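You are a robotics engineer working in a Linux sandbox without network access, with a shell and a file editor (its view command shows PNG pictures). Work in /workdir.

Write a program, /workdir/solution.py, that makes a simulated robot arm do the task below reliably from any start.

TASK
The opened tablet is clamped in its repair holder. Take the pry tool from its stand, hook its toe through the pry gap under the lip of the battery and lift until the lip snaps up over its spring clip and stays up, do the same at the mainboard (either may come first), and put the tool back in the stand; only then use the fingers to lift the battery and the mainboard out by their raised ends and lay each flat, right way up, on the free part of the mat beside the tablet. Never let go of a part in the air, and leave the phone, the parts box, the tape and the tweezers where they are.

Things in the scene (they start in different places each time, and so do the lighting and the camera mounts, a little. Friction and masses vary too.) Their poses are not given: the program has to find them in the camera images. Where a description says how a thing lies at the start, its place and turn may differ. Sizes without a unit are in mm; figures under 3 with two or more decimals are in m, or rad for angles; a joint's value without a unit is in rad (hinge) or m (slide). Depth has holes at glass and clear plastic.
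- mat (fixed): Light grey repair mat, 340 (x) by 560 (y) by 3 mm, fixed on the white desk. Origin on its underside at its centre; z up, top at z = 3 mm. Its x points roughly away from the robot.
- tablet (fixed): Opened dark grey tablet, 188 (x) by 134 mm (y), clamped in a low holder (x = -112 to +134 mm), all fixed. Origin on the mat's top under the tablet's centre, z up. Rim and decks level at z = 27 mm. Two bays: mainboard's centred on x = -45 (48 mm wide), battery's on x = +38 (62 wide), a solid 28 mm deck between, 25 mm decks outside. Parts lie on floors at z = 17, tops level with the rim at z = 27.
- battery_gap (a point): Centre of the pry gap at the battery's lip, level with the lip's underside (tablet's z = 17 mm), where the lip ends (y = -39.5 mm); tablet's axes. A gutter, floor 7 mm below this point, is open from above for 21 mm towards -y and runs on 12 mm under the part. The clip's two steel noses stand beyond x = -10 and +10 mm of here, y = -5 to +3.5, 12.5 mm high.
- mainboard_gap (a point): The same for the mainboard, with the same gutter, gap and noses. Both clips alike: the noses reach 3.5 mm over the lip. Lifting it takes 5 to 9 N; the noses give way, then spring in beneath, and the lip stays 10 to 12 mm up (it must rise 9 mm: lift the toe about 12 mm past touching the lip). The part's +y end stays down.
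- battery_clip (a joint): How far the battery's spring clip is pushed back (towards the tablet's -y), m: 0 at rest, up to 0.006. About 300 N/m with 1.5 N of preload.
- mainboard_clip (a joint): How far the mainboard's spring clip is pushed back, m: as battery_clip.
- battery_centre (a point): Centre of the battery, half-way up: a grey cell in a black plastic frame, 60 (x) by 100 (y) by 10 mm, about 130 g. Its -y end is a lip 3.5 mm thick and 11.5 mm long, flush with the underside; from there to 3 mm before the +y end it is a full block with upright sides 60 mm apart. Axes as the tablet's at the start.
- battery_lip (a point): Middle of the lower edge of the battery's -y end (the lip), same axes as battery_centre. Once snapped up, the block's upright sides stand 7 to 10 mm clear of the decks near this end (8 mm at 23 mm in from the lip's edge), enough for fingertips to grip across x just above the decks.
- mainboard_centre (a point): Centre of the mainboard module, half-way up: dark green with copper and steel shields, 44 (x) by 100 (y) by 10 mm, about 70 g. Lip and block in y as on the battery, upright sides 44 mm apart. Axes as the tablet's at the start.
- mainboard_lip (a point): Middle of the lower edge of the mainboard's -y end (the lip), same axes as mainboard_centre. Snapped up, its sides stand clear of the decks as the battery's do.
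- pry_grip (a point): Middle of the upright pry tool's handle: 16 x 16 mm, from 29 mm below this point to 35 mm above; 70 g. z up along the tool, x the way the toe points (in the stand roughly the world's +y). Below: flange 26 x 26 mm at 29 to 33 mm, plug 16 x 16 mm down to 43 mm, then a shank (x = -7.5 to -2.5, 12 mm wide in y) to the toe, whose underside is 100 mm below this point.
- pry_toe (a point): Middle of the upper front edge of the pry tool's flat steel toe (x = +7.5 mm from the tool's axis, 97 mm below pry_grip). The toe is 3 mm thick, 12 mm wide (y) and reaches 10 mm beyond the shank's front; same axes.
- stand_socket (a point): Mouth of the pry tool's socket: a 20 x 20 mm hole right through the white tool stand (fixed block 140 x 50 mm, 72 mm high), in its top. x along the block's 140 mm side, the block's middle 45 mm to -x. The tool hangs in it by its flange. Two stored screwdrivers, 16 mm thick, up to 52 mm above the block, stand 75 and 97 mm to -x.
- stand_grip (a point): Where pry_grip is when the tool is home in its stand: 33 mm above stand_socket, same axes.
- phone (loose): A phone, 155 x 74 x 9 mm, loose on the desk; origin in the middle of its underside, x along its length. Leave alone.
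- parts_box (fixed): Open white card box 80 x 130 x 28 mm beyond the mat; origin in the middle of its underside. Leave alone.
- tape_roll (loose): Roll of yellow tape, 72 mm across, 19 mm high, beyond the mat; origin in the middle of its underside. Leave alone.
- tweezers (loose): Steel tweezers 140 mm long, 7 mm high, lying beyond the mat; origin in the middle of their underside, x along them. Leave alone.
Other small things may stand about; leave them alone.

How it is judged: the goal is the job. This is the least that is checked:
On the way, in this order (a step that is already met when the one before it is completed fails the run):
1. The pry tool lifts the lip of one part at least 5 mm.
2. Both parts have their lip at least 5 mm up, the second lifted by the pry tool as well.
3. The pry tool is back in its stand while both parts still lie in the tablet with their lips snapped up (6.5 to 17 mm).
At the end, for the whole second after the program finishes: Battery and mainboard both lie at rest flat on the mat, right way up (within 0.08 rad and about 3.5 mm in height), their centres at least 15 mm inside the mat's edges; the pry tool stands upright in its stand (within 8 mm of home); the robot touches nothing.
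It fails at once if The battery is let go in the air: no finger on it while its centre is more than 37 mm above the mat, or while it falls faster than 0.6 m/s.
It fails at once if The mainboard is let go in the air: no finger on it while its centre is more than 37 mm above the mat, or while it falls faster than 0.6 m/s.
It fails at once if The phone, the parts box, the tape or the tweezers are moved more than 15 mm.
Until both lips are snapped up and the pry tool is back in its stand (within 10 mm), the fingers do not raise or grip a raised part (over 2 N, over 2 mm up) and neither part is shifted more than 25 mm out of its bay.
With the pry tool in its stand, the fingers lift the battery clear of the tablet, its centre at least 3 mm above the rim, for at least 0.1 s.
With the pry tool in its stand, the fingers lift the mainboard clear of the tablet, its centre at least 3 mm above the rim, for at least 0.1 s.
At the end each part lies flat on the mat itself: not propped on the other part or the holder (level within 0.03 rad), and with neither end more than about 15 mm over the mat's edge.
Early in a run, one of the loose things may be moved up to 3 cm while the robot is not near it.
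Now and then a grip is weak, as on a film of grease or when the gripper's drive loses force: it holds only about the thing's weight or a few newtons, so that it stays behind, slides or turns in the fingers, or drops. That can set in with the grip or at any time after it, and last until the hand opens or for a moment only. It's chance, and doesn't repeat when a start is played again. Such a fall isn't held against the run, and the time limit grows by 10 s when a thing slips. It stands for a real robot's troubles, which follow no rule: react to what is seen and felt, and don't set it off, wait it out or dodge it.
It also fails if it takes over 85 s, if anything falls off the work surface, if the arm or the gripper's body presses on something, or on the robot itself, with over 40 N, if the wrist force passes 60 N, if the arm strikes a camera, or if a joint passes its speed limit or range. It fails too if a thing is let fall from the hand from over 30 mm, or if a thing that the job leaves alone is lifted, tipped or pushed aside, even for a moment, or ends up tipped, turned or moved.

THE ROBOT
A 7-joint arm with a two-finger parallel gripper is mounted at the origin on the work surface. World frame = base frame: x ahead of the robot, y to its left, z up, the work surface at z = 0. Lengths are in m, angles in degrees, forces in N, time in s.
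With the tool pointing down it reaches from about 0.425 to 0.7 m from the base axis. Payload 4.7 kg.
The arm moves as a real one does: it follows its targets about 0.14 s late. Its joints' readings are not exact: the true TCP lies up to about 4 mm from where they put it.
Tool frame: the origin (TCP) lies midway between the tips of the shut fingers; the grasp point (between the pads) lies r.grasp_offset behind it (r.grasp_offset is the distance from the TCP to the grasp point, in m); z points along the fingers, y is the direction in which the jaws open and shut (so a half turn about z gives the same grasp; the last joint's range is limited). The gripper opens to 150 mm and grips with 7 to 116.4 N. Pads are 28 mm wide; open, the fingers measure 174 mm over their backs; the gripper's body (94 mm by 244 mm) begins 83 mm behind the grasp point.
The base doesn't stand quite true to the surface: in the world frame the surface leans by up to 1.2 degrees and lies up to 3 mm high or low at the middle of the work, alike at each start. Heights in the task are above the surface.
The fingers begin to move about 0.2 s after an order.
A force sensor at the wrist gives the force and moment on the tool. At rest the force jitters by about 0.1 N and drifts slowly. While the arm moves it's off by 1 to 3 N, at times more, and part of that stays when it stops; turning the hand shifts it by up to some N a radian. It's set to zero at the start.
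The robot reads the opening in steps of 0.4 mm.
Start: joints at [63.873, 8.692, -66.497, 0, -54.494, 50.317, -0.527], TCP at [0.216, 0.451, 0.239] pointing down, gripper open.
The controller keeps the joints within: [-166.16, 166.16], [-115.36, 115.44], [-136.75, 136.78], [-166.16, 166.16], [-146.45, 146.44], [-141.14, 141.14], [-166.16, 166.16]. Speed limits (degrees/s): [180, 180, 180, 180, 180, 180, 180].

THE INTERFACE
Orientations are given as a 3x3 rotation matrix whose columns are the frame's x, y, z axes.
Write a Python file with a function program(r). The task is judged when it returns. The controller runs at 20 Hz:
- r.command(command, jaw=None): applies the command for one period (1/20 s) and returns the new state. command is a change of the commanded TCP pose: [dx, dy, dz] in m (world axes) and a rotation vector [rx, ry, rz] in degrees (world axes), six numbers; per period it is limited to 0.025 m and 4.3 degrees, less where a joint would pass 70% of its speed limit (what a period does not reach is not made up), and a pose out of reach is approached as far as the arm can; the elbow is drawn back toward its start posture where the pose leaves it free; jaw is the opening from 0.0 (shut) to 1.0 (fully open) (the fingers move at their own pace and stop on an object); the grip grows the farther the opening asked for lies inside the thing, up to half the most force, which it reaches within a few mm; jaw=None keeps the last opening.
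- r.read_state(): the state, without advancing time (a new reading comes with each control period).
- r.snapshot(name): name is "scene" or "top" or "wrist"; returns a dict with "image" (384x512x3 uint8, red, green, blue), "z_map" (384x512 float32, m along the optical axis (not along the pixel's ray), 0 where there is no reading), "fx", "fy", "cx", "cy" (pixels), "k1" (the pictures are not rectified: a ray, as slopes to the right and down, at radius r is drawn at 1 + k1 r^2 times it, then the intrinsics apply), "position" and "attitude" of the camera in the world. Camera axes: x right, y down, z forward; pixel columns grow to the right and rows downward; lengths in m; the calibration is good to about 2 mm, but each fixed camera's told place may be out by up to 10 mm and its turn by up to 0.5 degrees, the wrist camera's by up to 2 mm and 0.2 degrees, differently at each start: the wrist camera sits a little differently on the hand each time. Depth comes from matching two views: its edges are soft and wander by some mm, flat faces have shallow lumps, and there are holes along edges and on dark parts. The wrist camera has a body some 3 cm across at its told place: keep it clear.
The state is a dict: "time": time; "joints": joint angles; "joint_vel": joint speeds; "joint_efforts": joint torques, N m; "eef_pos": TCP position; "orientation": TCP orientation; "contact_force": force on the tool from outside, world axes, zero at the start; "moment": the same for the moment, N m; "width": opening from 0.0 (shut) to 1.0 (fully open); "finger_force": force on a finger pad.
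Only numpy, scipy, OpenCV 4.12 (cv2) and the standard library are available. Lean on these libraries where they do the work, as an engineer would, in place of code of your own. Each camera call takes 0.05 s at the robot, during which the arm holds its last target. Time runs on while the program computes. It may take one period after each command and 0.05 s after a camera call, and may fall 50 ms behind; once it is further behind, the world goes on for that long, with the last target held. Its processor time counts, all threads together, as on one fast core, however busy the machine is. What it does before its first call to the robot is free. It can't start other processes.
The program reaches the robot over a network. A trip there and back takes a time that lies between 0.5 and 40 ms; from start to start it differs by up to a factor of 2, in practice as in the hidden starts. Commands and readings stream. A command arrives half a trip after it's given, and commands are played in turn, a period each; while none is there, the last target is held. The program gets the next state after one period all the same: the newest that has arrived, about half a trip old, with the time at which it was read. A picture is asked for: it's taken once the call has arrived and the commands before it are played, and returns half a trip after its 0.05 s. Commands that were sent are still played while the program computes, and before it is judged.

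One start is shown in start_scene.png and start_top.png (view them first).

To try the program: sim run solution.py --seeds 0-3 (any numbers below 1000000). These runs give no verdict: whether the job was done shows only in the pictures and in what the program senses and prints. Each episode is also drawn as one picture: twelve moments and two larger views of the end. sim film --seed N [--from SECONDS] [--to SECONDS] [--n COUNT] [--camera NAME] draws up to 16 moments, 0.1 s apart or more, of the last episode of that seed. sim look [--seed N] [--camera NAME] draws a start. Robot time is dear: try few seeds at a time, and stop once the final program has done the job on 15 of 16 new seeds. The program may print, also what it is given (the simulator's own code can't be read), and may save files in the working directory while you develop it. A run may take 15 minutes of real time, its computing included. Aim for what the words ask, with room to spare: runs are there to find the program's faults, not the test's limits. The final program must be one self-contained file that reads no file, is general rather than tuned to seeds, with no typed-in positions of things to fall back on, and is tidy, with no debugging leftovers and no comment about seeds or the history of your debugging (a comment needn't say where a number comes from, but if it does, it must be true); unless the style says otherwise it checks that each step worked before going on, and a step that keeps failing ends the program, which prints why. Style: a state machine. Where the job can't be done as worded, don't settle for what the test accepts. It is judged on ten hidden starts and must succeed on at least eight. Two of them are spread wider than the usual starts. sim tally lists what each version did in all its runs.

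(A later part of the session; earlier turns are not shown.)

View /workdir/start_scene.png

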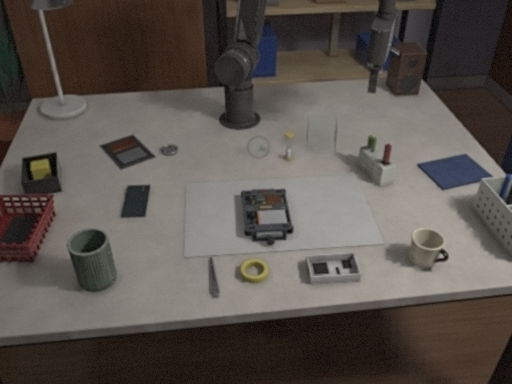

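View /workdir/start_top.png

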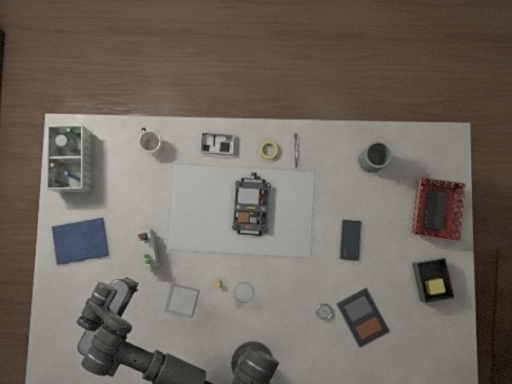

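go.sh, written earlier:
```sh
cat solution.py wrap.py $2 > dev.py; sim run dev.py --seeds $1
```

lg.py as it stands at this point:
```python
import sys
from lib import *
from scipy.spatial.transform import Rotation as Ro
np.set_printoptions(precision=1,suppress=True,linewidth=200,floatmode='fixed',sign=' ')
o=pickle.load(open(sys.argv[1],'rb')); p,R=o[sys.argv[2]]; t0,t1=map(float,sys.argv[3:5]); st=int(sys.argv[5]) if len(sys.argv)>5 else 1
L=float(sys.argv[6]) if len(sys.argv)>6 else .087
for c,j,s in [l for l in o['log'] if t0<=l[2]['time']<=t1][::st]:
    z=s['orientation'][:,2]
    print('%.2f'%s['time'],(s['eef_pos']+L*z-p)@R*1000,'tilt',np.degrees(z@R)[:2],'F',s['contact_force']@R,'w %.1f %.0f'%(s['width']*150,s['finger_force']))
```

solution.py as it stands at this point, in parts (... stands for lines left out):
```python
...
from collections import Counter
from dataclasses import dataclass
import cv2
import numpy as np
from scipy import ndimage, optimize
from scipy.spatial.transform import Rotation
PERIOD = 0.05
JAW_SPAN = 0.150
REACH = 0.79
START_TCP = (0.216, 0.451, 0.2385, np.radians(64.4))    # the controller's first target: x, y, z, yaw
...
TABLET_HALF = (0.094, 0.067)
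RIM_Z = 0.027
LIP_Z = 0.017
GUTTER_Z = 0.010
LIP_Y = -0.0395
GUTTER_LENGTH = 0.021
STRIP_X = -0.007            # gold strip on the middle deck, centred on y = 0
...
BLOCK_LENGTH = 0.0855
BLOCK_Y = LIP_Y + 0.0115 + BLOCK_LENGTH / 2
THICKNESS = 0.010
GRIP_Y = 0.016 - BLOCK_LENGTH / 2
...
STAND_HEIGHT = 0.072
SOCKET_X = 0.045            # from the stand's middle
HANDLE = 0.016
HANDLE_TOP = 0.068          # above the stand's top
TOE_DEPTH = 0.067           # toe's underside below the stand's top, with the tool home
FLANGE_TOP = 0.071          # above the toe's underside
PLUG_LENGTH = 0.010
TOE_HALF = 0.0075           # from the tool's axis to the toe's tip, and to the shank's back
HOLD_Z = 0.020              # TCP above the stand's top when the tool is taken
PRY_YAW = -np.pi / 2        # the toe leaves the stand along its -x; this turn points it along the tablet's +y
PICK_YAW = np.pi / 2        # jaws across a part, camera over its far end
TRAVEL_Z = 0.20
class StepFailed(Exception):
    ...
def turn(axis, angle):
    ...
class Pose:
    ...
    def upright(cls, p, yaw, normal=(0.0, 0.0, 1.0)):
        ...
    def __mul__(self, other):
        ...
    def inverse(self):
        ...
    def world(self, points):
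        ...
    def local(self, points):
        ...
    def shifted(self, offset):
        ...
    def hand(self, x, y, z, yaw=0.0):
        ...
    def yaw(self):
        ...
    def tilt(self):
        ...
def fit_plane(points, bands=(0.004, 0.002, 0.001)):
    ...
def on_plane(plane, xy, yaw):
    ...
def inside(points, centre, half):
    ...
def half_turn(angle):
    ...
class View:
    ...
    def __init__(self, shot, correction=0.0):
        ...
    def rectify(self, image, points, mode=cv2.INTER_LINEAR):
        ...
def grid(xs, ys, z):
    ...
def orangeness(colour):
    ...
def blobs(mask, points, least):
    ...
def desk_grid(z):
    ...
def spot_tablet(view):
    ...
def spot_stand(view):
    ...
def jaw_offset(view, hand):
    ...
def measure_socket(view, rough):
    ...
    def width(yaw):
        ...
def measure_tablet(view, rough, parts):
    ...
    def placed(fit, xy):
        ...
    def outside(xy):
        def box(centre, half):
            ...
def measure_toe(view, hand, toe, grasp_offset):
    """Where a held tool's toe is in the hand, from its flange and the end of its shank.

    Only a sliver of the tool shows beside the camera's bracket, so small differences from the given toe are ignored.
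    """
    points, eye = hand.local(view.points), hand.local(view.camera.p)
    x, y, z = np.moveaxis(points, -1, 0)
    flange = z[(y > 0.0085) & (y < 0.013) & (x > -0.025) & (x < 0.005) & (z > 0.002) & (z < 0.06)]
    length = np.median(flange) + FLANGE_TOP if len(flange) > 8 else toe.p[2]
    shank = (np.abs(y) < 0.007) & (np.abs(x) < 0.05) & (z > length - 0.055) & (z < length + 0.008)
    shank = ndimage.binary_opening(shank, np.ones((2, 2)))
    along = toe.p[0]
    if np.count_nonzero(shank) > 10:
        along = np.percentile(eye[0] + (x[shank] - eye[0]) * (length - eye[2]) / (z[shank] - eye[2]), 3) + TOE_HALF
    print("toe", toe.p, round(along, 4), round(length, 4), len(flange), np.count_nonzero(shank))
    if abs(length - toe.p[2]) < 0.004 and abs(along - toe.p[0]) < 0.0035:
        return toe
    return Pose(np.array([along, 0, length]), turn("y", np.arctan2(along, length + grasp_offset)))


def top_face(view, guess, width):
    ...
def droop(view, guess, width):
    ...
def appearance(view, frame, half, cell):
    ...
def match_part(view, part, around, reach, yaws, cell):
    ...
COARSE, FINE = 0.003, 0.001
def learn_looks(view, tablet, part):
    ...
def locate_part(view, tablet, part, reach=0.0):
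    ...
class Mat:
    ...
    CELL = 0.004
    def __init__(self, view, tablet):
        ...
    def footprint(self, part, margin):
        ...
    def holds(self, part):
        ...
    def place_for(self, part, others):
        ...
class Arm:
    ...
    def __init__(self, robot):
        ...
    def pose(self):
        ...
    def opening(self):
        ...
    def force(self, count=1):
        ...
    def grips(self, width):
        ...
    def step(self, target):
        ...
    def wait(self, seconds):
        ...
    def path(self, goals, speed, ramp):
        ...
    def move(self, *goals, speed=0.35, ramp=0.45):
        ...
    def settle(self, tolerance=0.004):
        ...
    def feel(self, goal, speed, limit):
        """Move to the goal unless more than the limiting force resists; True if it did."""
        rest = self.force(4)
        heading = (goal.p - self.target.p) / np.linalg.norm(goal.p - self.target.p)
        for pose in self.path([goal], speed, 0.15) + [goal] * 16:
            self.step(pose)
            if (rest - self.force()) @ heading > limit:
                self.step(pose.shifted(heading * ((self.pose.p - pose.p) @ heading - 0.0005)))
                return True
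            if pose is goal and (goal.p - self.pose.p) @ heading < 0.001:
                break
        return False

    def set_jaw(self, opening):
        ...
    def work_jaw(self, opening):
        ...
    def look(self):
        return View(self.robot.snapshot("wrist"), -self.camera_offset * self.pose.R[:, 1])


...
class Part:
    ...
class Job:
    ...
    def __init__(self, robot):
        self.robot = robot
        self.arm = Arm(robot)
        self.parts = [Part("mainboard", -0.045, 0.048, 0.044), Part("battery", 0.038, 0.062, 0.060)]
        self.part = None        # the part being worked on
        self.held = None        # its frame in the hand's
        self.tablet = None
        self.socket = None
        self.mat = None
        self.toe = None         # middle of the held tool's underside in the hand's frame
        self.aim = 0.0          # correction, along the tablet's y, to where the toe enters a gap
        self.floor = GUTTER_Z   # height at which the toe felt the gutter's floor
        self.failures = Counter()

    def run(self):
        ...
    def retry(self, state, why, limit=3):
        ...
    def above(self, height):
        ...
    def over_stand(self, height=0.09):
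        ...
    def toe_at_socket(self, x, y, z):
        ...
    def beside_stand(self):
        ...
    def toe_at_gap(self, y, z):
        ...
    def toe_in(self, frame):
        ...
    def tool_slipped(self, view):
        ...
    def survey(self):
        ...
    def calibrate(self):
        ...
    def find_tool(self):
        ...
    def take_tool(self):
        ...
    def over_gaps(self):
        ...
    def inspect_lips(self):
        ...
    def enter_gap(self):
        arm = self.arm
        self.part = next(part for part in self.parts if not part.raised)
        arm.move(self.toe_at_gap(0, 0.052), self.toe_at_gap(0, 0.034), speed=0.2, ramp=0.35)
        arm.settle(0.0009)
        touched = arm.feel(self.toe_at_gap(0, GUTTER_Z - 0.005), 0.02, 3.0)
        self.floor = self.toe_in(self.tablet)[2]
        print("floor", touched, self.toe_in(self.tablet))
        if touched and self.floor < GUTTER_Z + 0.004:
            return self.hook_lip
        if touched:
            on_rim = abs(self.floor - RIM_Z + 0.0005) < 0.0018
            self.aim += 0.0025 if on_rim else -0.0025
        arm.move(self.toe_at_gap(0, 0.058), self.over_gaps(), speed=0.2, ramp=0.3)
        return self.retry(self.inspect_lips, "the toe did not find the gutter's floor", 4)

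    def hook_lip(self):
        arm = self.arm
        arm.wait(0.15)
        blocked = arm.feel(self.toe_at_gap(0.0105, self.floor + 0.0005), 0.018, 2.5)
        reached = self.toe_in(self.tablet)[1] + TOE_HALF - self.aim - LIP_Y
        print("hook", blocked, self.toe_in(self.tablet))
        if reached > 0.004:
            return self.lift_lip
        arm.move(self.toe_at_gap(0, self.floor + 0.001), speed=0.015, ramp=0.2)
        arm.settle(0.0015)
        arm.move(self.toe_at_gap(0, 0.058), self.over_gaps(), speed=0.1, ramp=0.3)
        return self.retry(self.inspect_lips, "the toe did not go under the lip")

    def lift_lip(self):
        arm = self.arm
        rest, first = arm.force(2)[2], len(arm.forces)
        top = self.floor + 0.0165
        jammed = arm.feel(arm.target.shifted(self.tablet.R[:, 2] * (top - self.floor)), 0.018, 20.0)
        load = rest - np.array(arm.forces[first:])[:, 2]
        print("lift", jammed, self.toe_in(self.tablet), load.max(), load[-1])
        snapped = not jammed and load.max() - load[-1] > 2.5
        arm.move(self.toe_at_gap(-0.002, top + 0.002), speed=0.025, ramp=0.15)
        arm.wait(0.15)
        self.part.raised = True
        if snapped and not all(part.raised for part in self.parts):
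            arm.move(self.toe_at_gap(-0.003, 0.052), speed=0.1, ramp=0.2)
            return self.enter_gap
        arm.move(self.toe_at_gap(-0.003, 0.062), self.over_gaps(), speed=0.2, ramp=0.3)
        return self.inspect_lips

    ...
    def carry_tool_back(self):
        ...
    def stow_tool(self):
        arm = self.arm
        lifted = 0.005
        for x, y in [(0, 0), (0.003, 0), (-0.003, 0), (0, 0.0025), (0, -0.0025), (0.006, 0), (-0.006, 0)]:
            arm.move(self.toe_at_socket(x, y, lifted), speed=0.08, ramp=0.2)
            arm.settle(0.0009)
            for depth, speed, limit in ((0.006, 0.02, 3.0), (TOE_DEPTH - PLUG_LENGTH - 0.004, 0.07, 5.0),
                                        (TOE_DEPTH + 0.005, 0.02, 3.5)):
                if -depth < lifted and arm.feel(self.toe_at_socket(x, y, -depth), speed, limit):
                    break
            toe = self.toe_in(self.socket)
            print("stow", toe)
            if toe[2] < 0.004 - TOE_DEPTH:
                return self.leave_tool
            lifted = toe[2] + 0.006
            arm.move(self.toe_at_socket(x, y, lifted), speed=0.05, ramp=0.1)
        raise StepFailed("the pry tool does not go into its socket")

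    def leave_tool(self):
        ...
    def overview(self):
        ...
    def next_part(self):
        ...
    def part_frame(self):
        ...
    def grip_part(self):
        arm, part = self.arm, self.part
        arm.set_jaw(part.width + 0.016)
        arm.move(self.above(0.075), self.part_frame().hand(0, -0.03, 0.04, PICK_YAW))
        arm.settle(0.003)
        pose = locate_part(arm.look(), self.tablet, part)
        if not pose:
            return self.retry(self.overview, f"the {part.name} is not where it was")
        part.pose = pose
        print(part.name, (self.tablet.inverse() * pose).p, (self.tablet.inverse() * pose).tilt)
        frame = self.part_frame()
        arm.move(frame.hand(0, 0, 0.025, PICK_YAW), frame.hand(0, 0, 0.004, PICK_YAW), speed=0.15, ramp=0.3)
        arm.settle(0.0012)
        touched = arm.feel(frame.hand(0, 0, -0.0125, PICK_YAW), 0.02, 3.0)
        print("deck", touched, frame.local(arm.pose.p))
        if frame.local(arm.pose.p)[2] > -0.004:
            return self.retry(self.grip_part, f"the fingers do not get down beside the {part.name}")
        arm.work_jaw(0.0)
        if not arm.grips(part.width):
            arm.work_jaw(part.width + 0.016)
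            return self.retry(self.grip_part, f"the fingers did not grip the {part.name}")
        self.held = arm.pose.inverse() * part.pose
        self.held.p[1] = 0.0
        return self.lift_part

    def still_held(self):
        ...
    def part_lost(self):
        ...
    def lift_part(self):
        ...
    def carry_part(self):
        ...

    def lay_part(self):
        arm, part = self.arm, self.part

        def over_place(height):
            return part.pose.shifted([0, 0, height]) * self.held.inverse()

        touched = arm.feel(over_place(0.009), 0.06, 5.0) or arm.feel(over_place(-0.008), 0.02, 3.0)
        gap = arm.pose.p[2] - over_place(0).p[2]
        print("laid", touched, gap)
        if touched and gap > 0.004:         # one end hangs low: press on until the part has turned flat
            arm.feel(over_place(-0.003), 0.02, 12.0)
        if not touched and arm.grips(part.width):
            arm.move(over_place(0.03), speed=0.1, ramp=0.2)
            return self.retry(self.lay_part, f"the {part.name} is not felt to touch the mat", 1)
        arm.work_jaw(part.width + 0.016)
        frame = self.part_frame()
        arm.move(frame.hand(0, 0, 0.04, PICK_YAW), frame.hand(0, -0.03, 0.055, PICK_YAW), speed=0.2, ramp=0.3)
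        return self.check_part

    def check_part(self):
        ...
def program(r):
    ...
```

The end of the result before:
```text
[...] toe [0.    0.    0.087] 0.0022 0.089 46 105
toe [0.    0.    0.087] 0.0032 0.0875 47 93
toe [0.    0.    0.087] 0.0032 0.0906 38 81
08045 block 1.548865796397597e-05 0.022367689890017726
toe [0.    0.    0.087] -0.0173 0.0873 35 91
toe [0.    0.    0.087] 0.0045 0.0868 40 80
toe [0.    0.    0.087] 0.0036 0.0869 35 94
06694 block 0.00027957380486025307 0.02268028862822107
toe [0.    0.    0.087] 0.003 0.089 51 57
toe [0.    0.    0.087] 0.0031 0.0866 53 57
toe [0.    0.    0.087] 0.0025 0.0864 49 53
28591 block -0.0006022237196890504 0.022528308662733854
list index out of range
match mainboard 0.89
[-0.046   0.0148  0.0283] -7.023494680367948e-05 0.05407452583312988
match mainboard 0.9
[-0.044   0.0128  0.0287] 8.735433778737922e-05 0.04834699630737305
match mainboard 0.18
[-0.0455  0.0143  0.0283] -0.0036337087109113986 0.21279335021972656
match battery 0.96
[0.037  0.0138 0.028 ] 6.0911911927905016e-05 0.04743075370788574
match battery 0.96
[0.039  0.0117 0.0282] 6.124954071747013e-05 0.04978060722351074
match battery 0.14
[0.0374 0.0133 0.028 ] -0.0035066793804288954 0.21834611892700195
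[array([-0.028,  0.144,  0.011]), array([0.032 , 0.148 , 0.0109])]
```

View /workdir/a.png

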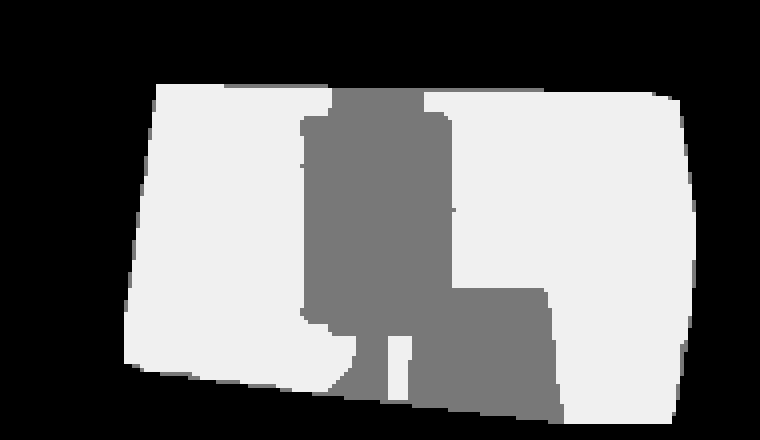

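```bash
cd /workdir; python3 - <<'E'
s=open('solution.py').read()
s=s.replace('''        along = np.percentile(eye[0] + (x[shank] - eye[0]) * (length - eye[2]) / (z[shank] - eye[2]), 3) + TOE_HALF
''','''        outline = eye[0] + (x[shank] - eye[0]) * (length - eye[2]) / (z[shank] - eye[2])
        along = np.percentile(outline, 3) + TOE_HALF - 0.0025       # soft depth edges eat into the outline
''')
s=s.replace('''        return View(self.robot.snapshot("wrist"), -self''','''        shot = self.robot.snapshot("wrist")
        self.state = self.robot.read_state()
        return View(shot, -self''')
open('solution.py','w').write(s)
E
sh go.sh 0
```

```text
seed 0: ran (44.24 s, 0.12 s of it while the program computed)
  peaks (forces smoothed over 0.04 s; joint_speed as a share of its limit): {'wrist_N': 16.06, 'joint_speed': 0.27}
  printed:
      0.0 s  survey
      1.3 s  calibrate
      1.7 s  find_tool
    [0.441  0.4871 0.072 ] [0.4198 0.4872 0.0754] 0.4063083955360779 [ 0.022  -0.0052  0.9997]
      1.8 s  take_tool
    toe [0.0003 0.     0.087 ] -0.0014 0.0873 57 112
      7.2 s  inspect_lips
    [ 0.6477 -0.0372  0.003 ] [ 0.6475 -0.0308  0.0029] 0.0799725146723587 [ 0.0162 -0.0079  0.9998]
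    mainboard lip 0.00048266279809511606
    battery lip 0.00017925161410247206
    toe [0.0003 0.     0.087 ] -0.0013 0.0871 65 97
      7.6 s  enter_gap
    floor True [-0.0443 -0.0505  0.0101]
     11.2 s  hook_lip
    hook False [-0.044  -0.0502  0.01  ]
             the toe did not go under the lip
     16.1 s  inspect_lips
    mainboard lip 0.0002994543674929226
    battery lip 0.00017502547258384585
    toe [0.0003 0.     0.087 ] -0.0023 0.0876 63 113
     16.7 s  enter_gap
    floor True [-0.0448 -0.0502  0.0101]
     20.4 s  hook_lip
    hook False [-0.0448 -0.0498  0.01  ]
             the toe did not go under the lip
     25.3 s  inspect_lips
    mainboard lip 0.0001793179400921413
    battery lip 0.00018198536592358566
    toe [0.0003 0.     0.087 ] -0.001 0.0875 76 102
     25.5 s  enter_gap
    floor True [-0.0448 -0.0501  0.0101]
     29.2 s  hook_lip
    hook False [-0.0447 -0.0497  0.01  ]
             the toe did not go under the lip
     34.1 s  inspect_lips
    mainboard lip 0.00042043582733490917
    battery lip 0.0002466361753955537
    toe [0.0003 0.     0.087 ] -0.0004 0.0874 66 104
     34.3 s  enter_gap
    floor True [-0.0448 -0.0502  0.0101]
     38.1 s  hook_lip
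    hook False [-0.0447 -0.0497  0.01  ]
    Stopped: the toe did not go under the lip.
    dump d/r_30186.pkl
seed 0 drawn, picture: /workdir/pics/film_26_0.png
1 run
```

```bash
cd /workdir; sed -i "s/'F',s\['contact_force'\]@R,/'c',c[:3]@R*1000,'F',s['contact_force']@R,'M',s['moment']@R*100,'j',s['joints'][0].round(2),/" lg.py; python3 lg.py d/r_30186.pkl tablet 8.4 14.5 2
```

```text
8.41 [-30.9  15.9  51.5] tilt [ 0.3 -0.4] c [-1.8 -9.8 -0.4] F [-0.4 -2.0  2.5] M [ 0.1  1.0  2.2] j -2.1 w 15.7 58
8.51 [-34.8  -4.2  50.8] tilt [ 0.2 -0.4] c [-1.6 -8.9 -1.3] F [-0.5  0.2  1.8] M [ 1.2 -1.4  1.3] j -4.0 w 15.7 58
8.61 [-38.3 -23.9  50.4] tilt [ 0.1 -0.4] c [-1.0 -5.5 -3.5] F [-0.6 -2.9  1.2] M [-0.4  2.0  2.5] j -5.86 w 15.7 58
8.71 [-42.1 -42.7  48.0] tilt [ 0.2 -0.4] c [-0.3 -1.6 -3.6] F [-0.2 -3.0  3.9] M [-0.3 -1.9  2.3] j -7.65 w 15.7 58
8.81 [-46.6 -57.2  43.0] tilt [-0.0 -0.7] c [-0.0 -0.1 -1.2] F [-0.8 -2.8  1.7] M [-8.6  8.1  1.2] j -8.75 w 15.7 58
8.91 [-46.3 -51.0  37.9] tilt [-0.0 -0.0] c [-0.0  0.0 -0.0] F [-0.7 -2.6  1.5] M [-4.9  2.5  2.1] j -8.72 w 15.7 58
9.01 [-45.9 -48.8  35.5] tilt [-0.1  0.0] c [ 0.0  0.0  0.0] F [-0.5 -1.6  2.3] M [ 0.9  2.3  3.0] j -8.53 w 15.7 58
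9.11 [-44.7 -47.8  35.0] tilt [ 0.0 -0.0] c [ 0.0  0.0  0.0] F [-0.7 -1.8  2.1] M [ 0.2 -0.7  2.5] j -8.42 w 15.7 58
9.21 [-44.5 -47.4  34.6] tilt [ 0.0 -0.0] c [ 0.0  0.0  0.0] F [-0.6 -1.9  1.9] M [ 0.6 -0.3  3.2] j -8.37 w 15.7 58
9.31 [-44.5 -47.7  34.3] tilt [ 0.0 -0.0] c [ 0.0  0.0  0.0] F [-0.4 -1.9  2.2] M [ 0.6  0.2  2.2] j -8.41 w 15.7 58
9.41 [-44.7 -48.8  34.2] tilt [-0.0 -0.0] c [ 0.0  0.0  0.0] F [-0.5 -1.7  2.5] M [-2.3  0.1  2.4] j -8.5 w 15.7 58
9.51 [-44.9 -49.5  34.1] tilt [-0.0 -0.0] c [ 0.0  0.0  0.0] F [-0.3 -1.6  1.8] M [-1.1 -0.2  2.6] j -8.58 w 15.7 58
9.61 [-45.0 -50.1  34.1] tilt [-0.0 -0.0] c [ 0.0  0.0  0.0] F [-0.0 -1.9  2.3] M [-1.2  0.6  2.6] j -8.63 w 15.7 58
9.71 [-45.0 -50.3  34.0] tilt [-0.0 -0.0] c [ 0.0 -0.0 -0.1] F [-0.3 -1.7  1.9] M [-1.9  0.5  2.5] j -8.65 w 15.7 58
9.81 [-44.9 -50.5  34.0] tilt [ 0.0 -0.0] c [-0.0  0.0 -0.9] F [-0.5 -1.9  2.1] M [-1.4  1.1  2.9] j -8.66 w 15.7 58
9.91 [-44.8 -50.5  33.3] tilt [ 0.0 -0.0] c [ 0.0 -0.0 -1.0] F [-0.5 -1.6  2.3] M [-1.7  0.0  2.1] j -8.66 w 15.7 58
10.01 [-45.3 -50.4  31.3] tilt [-0.0  0.0] c [-0.0  0.0 -1.0] F [-0.9 -1.4  1.7] M [-0.3  3.6  3.2] j -8.66 w 15.7 58
10.11 [-45.0 -50.5  29.5] tilt [ 0.0 -0.0] c [-0.0  0.0 -1.0] F [-0.3 -1.5  2.3] M [ 0.4  0.2  1.5] j -8.66 w 15.7 58
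10.21 [-45.0 -50.5  27.5] tilt [-0.0  0.0] c [-0.0  0.0 -1.0] F [-0.6 -1.3  1.9] M [-0.1 -0.2  2.8] j -8.66 w 15.7 58
10.31 [-45.0 -50.5  25.5] tilt [-0.0 -0.0] c [-0.0 -0.0 -1.0] F [-0.3 -2.1  2.1] M [-1.1  0.2  2.5] j -8.67 w 15.7 58
10.41 [-45.0 -50.5  23.5] tilt [-0.0 -0.0] c [ 0.0  0.0 -1.0] F [-0.7 -1.3  2.4] M [-0.7 -0.0  2.5] j -8.66 w 15.7 58
10.51 [-45.0 -50.5  21.5] tilt [-0.0 -0.0] c [ 0.0 -0.0 -1.0] F [-0.2 -1.7  2.4] M [ 0.4  0.1  2.4] j -8.66 w 15.7 58
10.61 [-45.0 -50.5  19.5] tilt [-0.0 -0.0] c [-0.0 -0.0 -1.0] F [-0.3 -2.0  2.1] M [ 0.3 -0.1  2.5] j -8.67 w 15.7 58
10.71 [-45.0 -50.5  17.5] tilt [-0.0 -0.0] c [-0.0  0.0 -1.0] F [-0.2 -1.9  2.5] M [-0.6  0.1  2.2] j -8.66 w 15.7 58
10.81 [-45.0 -50.6  15.5] tilt [ 0.0 -0.0] c [-0.0  0.0 -1.0] F [-0.6 -2.0  2.4] M [-0.0  0.6  1.8] j -8.67 w 15.7 58
10.91 [-45.0 -50.6  13.5] tilt [-0.0 -0.0] c [-0.0  0.0 -1.0] F [ 0.3 -1.8  2.2] M [-0.2 -0.3  2.0] j -8.66 w 15.7 58
11.01 [-45.0 -50.6  11.5] tilt [-0.0 -0.0] c [-0.0 -0.0 -1.0] F [-0.2 -1.7  2.0] M [-0.4  0.2  2.9] j -8.66 w 15.7 58
11.11 [-44.6 -50.7  10.2] tilt [ 0.1 -0.0] c [ 0.0 -0.0 -1.0] F [-0.1 -2.9  4.3] M [-8.4  2.0  2.4] j -8.66 w 15.7 58
11.21 [-44.3 -50.8  10.1] tilt [ 0.1 -0.0] c [ 0.0 -0.0  5.0] F [-2.5 -1.0 15.2] M [  8.8  68.0   1.1] j -8.66 w 15.7 58
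11.31 [-44.3 -50.8  10.1] tilt [ 0.1 -0.0] c [ 0.0  0.0  0.0] F [-2.7 -1.2 15.5] M [ 10.3  70.9   2.0] j -8.66 w 15.7 58
11.41 [-44.3 -50.8  10.1] tilt [ 0.1 -0.0] c [-0.0  0.1 -0.0] F [-2.6 -1.4 15.5] M [ 10.4  68.5   1.4] j -8.67 w 15.7 58
11.51 [-44.3 -50.8  10.1] tilt [ 0.1 -0.0] c [ 0.0  0.8 -0.0] F [-2.6 -1.1 15.5] M [  9.9  68.5   1.5] j -8.67 w 15.7 58
11.61 [-44.3 -50.8  10.1] tilt [ 0.1 -0.0] c [-0.0  0.9 -0.0] F [-2.8 -1.2 15.5] M [ 10.4  69.6   2.2] j -8.66 w 15.7 58
11.71 [-44.3 -50.7  10.1] tilt [ 0.1 -0.0] c [-0.0  0.9 -0.0] F [-2.6 -1.5 15.7] M [-2.3 67.1  2.6] j -8.65 w 15.7 58
11.81 [-44.2 -50.7  10.1] tilt [ 0.1 -0.0] c [ 0.0  0.9 -0.0] F [-2.3 -1.7 15.3] M [-5.7 58.4  2.0] j -8.65 w 15.7 58
11.91 [-44.1 -50.7  10.1] tilt [ 0.1 -0.0] c [-0.0  0.9 -0.0] F [-1.8 -1.6 15.3] M [-0.5 48.1  2.6] j -8.65 w 15.7 58
12.01 [-44.1 -50.7  10.1] tilt [ 0.1 -0.0] c [ 0.0  0.7 -0.0] F [-1.6 -2.0 14.6] M [-10.4  46.4   3.5] j -8.64 w 15.7 58
12.11 [-44.0 -50.4  10.1] tilt [ 0.1 -0.1] c [-0.0  0.1 -0.0] F [-1.6 -2.9 15.9] M [-49.8  51.0   2.6] j -8.57 w 15.7 58
12.21 [-44.1 -50.4  10.1] tilt [ 0.1 -0.2] c [ 0.0  0.0  0.0] F [-1.5 -3.1 15.6] M [-49.1  32.7   2.3] j -8.5 w 15.7 58
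12.31 [-44.1 -50.4  10.1] tilt [ 0.1 -0.2] c [ 0.0  0.0  0.0] F [-1.8 -2.9 15.7] M [-46.6  43.3   1.9] j -8.47 w 15.7 58
12.41 [-44.1 -50.4  10.1] tilt [ 0.1 -0.2] c [ 0.0  0.0  0.0] F [-1.8 -2.8 15.6] M [-46.0  44.0   2.9] j -8.47 w 15.7 58
12.51 [-44.1 -50.4  10.1] tilt [ 0.1 -0.2] c [ 0.0  0.0  0.0] F [-1.6 -2.7 15.6] M [-45.8  45.2   2.8] j -8.47 w 15.7 58
12.61 [-44.1 -50.4  10.1] tilt [ 0.1 -0.2] c [ 0.0  0.0  0.0] F [-1.7 -3.0 15.7] M [-46.1  45.6   2.6] j -8.47 w 15.7 58
12.71 [-44.1 -50.4  10.1] tilt [ 0.1 -0.2] c [ 0.0  0.0  0.0] F [-1.6 -2.8 15.8] M [-45.7  45.8   2.6] j -8.47 w 15.7 58
12.81 [-44.1 -50.4  10.1] tilt [ 0.1 -0.2] c [ 0.0  0.0  0.0] F [-1.5 -2.5 15.8] M [-45.1  46.7   2.0] j -8.47 w 15.7 58
12.91 [-44.0 -50.4  10.1] tilt [ 0.1 -0.2] c [ 0.0  0.0  0.0] F [-1.8 -3.0 15.7] M [-44.9  47.9   3.0] j -8.47 w 15.7 58
13.01 [-44.0 -50.5  10.1] tilt [ 0.1 -0.2] c [ 0.0 -0.2  0.0] F [-1.6 -3.0 15.8] M [-45.0  47.9   2.0] j -8.47 w 15.7 58
13.11 [-44.0 -50.4  10.1] tilt [ 0.1 -0.2] c [-0.0 -0.7  0.0] F [-1.7 -2.8 15.7] M [-45.0  48.2   2.4] j -8.47 w 15.7 58
13.21 [-44.0 -50.4  10.1] tilt [ 0.1 -0.2] c [-0.0 -0.7  0.0] F [-1.7 -2.9 15.8] M [-45.5  47.7   2.4] j -8.47 w 15.7 58
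13.31 [-44.0 -50.4  10.1] tilt [ 0.1 -0.2] c [ 0.0 -0.7  0.0] F [-1.7 -2.8 15.6] M [-43.1  45.8   1.3] j -8.47 w 15.7 58
13.41 [-44.0 -50.5  10.1] tilt [ 0.2 -0.2] c [-0.0 -0.7  0.0] F [-1.7 -2.4 15.7] M [-26.2  41.4   0.9] j -8.54 w 15.7 58
13.51 [-44.0 -50.7  10.1] tilt [ 0.2 -0.0] c [-0.0 -0.7  0.0] F [-1.7 -1.4 15.9] M [-0.1 36.2  0.4] j -8.65 w 15.7 58
13.61 [-44.1 -51.0  10.1] tilt [ 0.2 -0.0] c [-0.0 -0.7  0.0] F [-1.1  0.0 15.9] M [ 44.3  21.7   0.9] j -8.69 w 15.7 58
13.71 [-44.0 -50.7  10.1] tilt [ 0.2 -0.0] c [-0.0 -0.5  0.0] F [-1.4 -1.5 15.8] M [-6.1 32.3  0.8] j -8.65 w 15.7 58
13.81 [-44.0 -51.0  10.1] tilt [ 0.2 -0.0] c [-0.0 -0.1  0.0] F [-1.3 -0.5 15.9] M [ 32.6  20.5   1.2] j -8.68 w 15.7 58
13.91 [-44.0 -50.9  10.1] tilt [ 0.2 -0.0] c [ 0.0  0.0  0.0] F [-1.2 -0.9 16.0] M [ 14.4  24.3   0.8] j -8.67 w 15.7 58
14.01 [-44.0 -50.8  10.1] tilt [ 0.2 -0.0] c [-0.0  0.0  0.8] F [-1.4 -0.9 15.9] M [ 10.2  25.1   0.7] j -8.66 w 15.7 58
14.11 [-44.0 -50.9  10.1] tilt [ 0.2 -0.0] c [-0.0 -0.0  3.1] F [-1.4 -0.7 14.1] M [ 16.4  28.9   1.3] j -8.67 w 15.7 58
14.21 [-44.2 -50.9  10.3] tilt [ 0.1 -0.0] c [-0.0  0.0  4.8] F [ 0.1 -1.7  1.2] M [-2.6 -2.4  1.6] j -8.67 w 15.7 58
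14.31 [-46.1 -50.5  16.0] tilt [-0.2  0.0] c [ 0.0 -0.0  5.0] F [-0.8 -0.9  1.9] M [ 1.2  3.1  2.3] j -8.68 w 15.7 58
14.41 [-46.3 -50.4  25.6] tilt [-0.3  0.1] c [ 0.0  0.1  4.9] F [ 0.6 -2.2  1.8] M [-2.4 -3.7  2.7] j -8.68 w 15.7 58
```

```bash
cd /workdir; python3 - <<'E'
s=open('solution.py').read()
def rep(a,b):
    global s
    assert s.count(a)==1,a
    s=s.replace(a,b)
rep('''                self.step(pose.shifted(heading * ((self.pose.p - pose.p) @ heading - 0.0005)))
                return True
''','''                contact = pose.shifted(heading * ((self.pose.p - pose.p) @ heading))
                for back in (0.001, 0.002, 0.003, 0.003, 0.003, 0.004, 0.005, 0.006):
                    self.step(contact.shifted(-back * heading))     # the gears hold a load until backed off
                    if (rest - self.force()) @ heading < limit:
                        break
                self.step(contact.shifted(-0.0003 * heading))
                return True
''')
rep('''            if pose is goal and (goal.p - self.pose.p) @ heading < 0.001:
''','''            if pose is goal and (goal.p - self.pose.p) @ heading < 0.0007:
''')
rep('''        touched = arm.feel(self.toe_at_gap(0, GUTTER_Z - 0.005), 0.02, 3.0)
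        self.floor = self.toe_in(self.tablet)[2]
        print("floor", touched, self.toe_in(self.tablet))
        if touched and self.floor < GUTTER_Z + 0.004:
            return self.hook_lip
        if touched:
            on_rim = abs(self.floor - RIM_Z + 0.0005) < 0.0018
            self.aim += 0.0025 if on_rim else -0.0025
''','''        touched = arm.feel(self.toe_at_gap(0, self.entry_z), 0.022, 3.0)
        height = self.toe_in(self.tablet)[2]
        print("floor", touched, self.toe_in(self.tablet))
        if not touched:
            return self.hook_lip
        if height < GUTTER_Z + 0.006:
            self.entry_z = height + 0.001
            return self.hook_lip
        on_rim = abs(height - RIM_Z) < 0.0015
        self.aim += 0.0025 if on_rim else -0.0025
''')
rep("the toe did not find the gutter's floor","the toe did not get into the gap")
rep("        self.floor = GUTTER_Z   # height at which the toe felt the gutter's floor\n","        self.entry_z = GUTTER_Z + 0.0015    # height at which the toe slides under a lip\n")
rep('''        arm.wait(0.15)
        blocked = arm.feel(self.toe_at_gap(0.0105, self.floor + 0.0005), 0.018, 2.5)''','''        blocked = arm.feel(self.toe_at_gap(0.0105, self.entry_z), 0.018, 2.5)''')
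rep('''        arm.move(self.toe_at_gap(0, self.floor + 0.001), speed=0.015, ramp=0.2)
        arm.settle(0.0015)
''','''        arm.move(self.toe_at_gap(0, self.entry_z), speed=0.015, ramp=0.2)
        arm.wait(0.5)
        self.entry_z -= 0.0015
''')
rep('''        top = self.floor + 0.0165
        jammed = arm.feel(arm.target.shifted(self.tablet.R[:, 2] * (top - self.floor)), 0.018, 20.0)''','''        top = self.entry_z + 0.015
        jammed = arm.feel(arm.target.shifted(self.tablet.R[:, 2] * (top - self.entry_z)), 0.018, 20.0)''')
rep("(TOE_DEPTH + 0.005, 0.02, 3.5)):","(TOE_DEPTH - 0.003, 0.022, 3.5), (TOE_DEPTH + 0.005, 0.01, 2.5)):")
rep("-0.0125, PICK_YAW), 0.02, 3.0)","-0.0125, PICK_YAW), 0.013, 2.5)")
rep("frame.hand(0, 0, 0.004, PICK_YAW)","frame.hand(0, 0, 0.002, PICK_YAW)")
rep("arm.feel(over_place(0.009), 0.06, 5.0) or arm.feel(over_place(-0.008), 0.02, 3.0)","arm.feel(over_place(0.006), 0.06, 5.0) or arm.feel(over_place(-0.008), 0.012, 3.0)")
open('solution.py','w').write(s)
E
sh go.sh 0
```

```text
seed 0: ran (61.47 s, 0.55 s of it while the program computed)
  peaks (forces smoothed over 0.04 s; joint_speed as a share of its limit): {'wrist_N': 11.4, 'joint_speed': 0.42}
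  printed:
      0.0 s  survey
      1.3 s  calibrate
      1.8 s  find_tool
    [0.441  0.4871 0.072 ] [0.4201 0.4875 0.0755] 0.4072104365497497 [ 0.022  -0.0052  0.9997]
      1.9 s  take_tool
    toe [0.0005 0.     0.0874] -0.0003 0.088 55 102
      7.2 s  inspect_lips
    [ 0.6477 -0.0372  0.003 ] [ 0.6476 -0.0308  0.0029] 0.07590345891513597 [ 0.0161 -0.0086  0.9998]
    mainboard lip 0.00017389190712897157
    battery lip 0.0002217940358553265
    toe [0.0005 0.     0.0874] -0.0002 0.0877 72 101
      7.7 s  enter_gap
    floor False [-0.0452 -0.0502  0.0122]
     10.9 s  hook_lip
    hook False [-0.044  -0.0443  0.0101]
             the toe did not go under the lip
     16.1 s  inspect_lips
    mainboard lip 0.010994215789831095
    battery lip 0.00016633865057242778
    toe [0.0005 0.     0.0874] -0.0002 0.0878 65 95
     16.4 s  enter_gap
    floor True [ 0.0379 -0.0503  0.0103]
     20.4 s  hook_lip
    hook False [ 0.0388 -0.04    0.0115]
     21.2 s  lift_lip
    lift False [ 0.0382 -0.0386  0.0261] 4.370390188335184 1.2983222823558236
     24.3 s  inspect_lips
    mainboard lip 0.011003064196896808
    battery lip 0.010913437729932144
    toe [0.0005 0.     0.0874] -0.0002 0.0878 57 94
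     24.7 s  carry_tool_back
    toe [0.0005 0.     0.0874] 0.0002 0.0878 60 104
     27.1 s  stow_tool
    stow [-0.0002 -0.0001 -0.067 ]
     31.8 s  leave_tool
     33.6 s  find_tool
    [0.4201 0.4875 0.0755] [0.4195 0.4879 0.0755] 0.4060454682128296 [ 0.0224 -0.0045  0.9997]
     33.7 s  overview
    match mainboard 0.98
    match battery 0.98
     36.0 s  next_part
     36.0 s  grip_part
    match battery 0.6
    battery [0.0379 0.0127 0.0319] 0.11075534259880351
    deck True [-0.0004 -0.0004 -0.0096]
     42.0 s  lift_part
    droop -0.011159306389542848
     43.2 s  carry_part
    place [0.02   0.144  0.0107]
    droop -0.003675669186252472
     44.5 s  lay_part
    laid True -0.001392033659638952
     48.1 s  check_part
    match battery 0.7
    [0.019  0.145  0.0085] 0.003948808390099775
     48.8 s  next_part
     48.8 s  grip_part
    match mainboard 0.94
    mainboard [-0.0461  0.0137  0.032 ] 0.11001535377977006
    deck True [ 0.0002 -0.0003 -0.0098]
     53.4 s  lift_part
    droop -0.007745585116745611
     54.5 s  carry_part
    place [-0.004  -0.148   0.0107]
    droop 0.002687578968337317
     56.0 s  lay_part
    laid True 0.0012294422529647228
     59.5 s  check_part
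    match mainboard 0.93
    [-0.005 -0.148  0.011] 0.005003340788656041
     60.0 s  next_part
    Done: both parts lie on the mat and the pry tool is in its stand.
    dump d/r_30186.pkl
seed 0 drawn, picture: /workdir/pics/film_27_0.png
1 run
```

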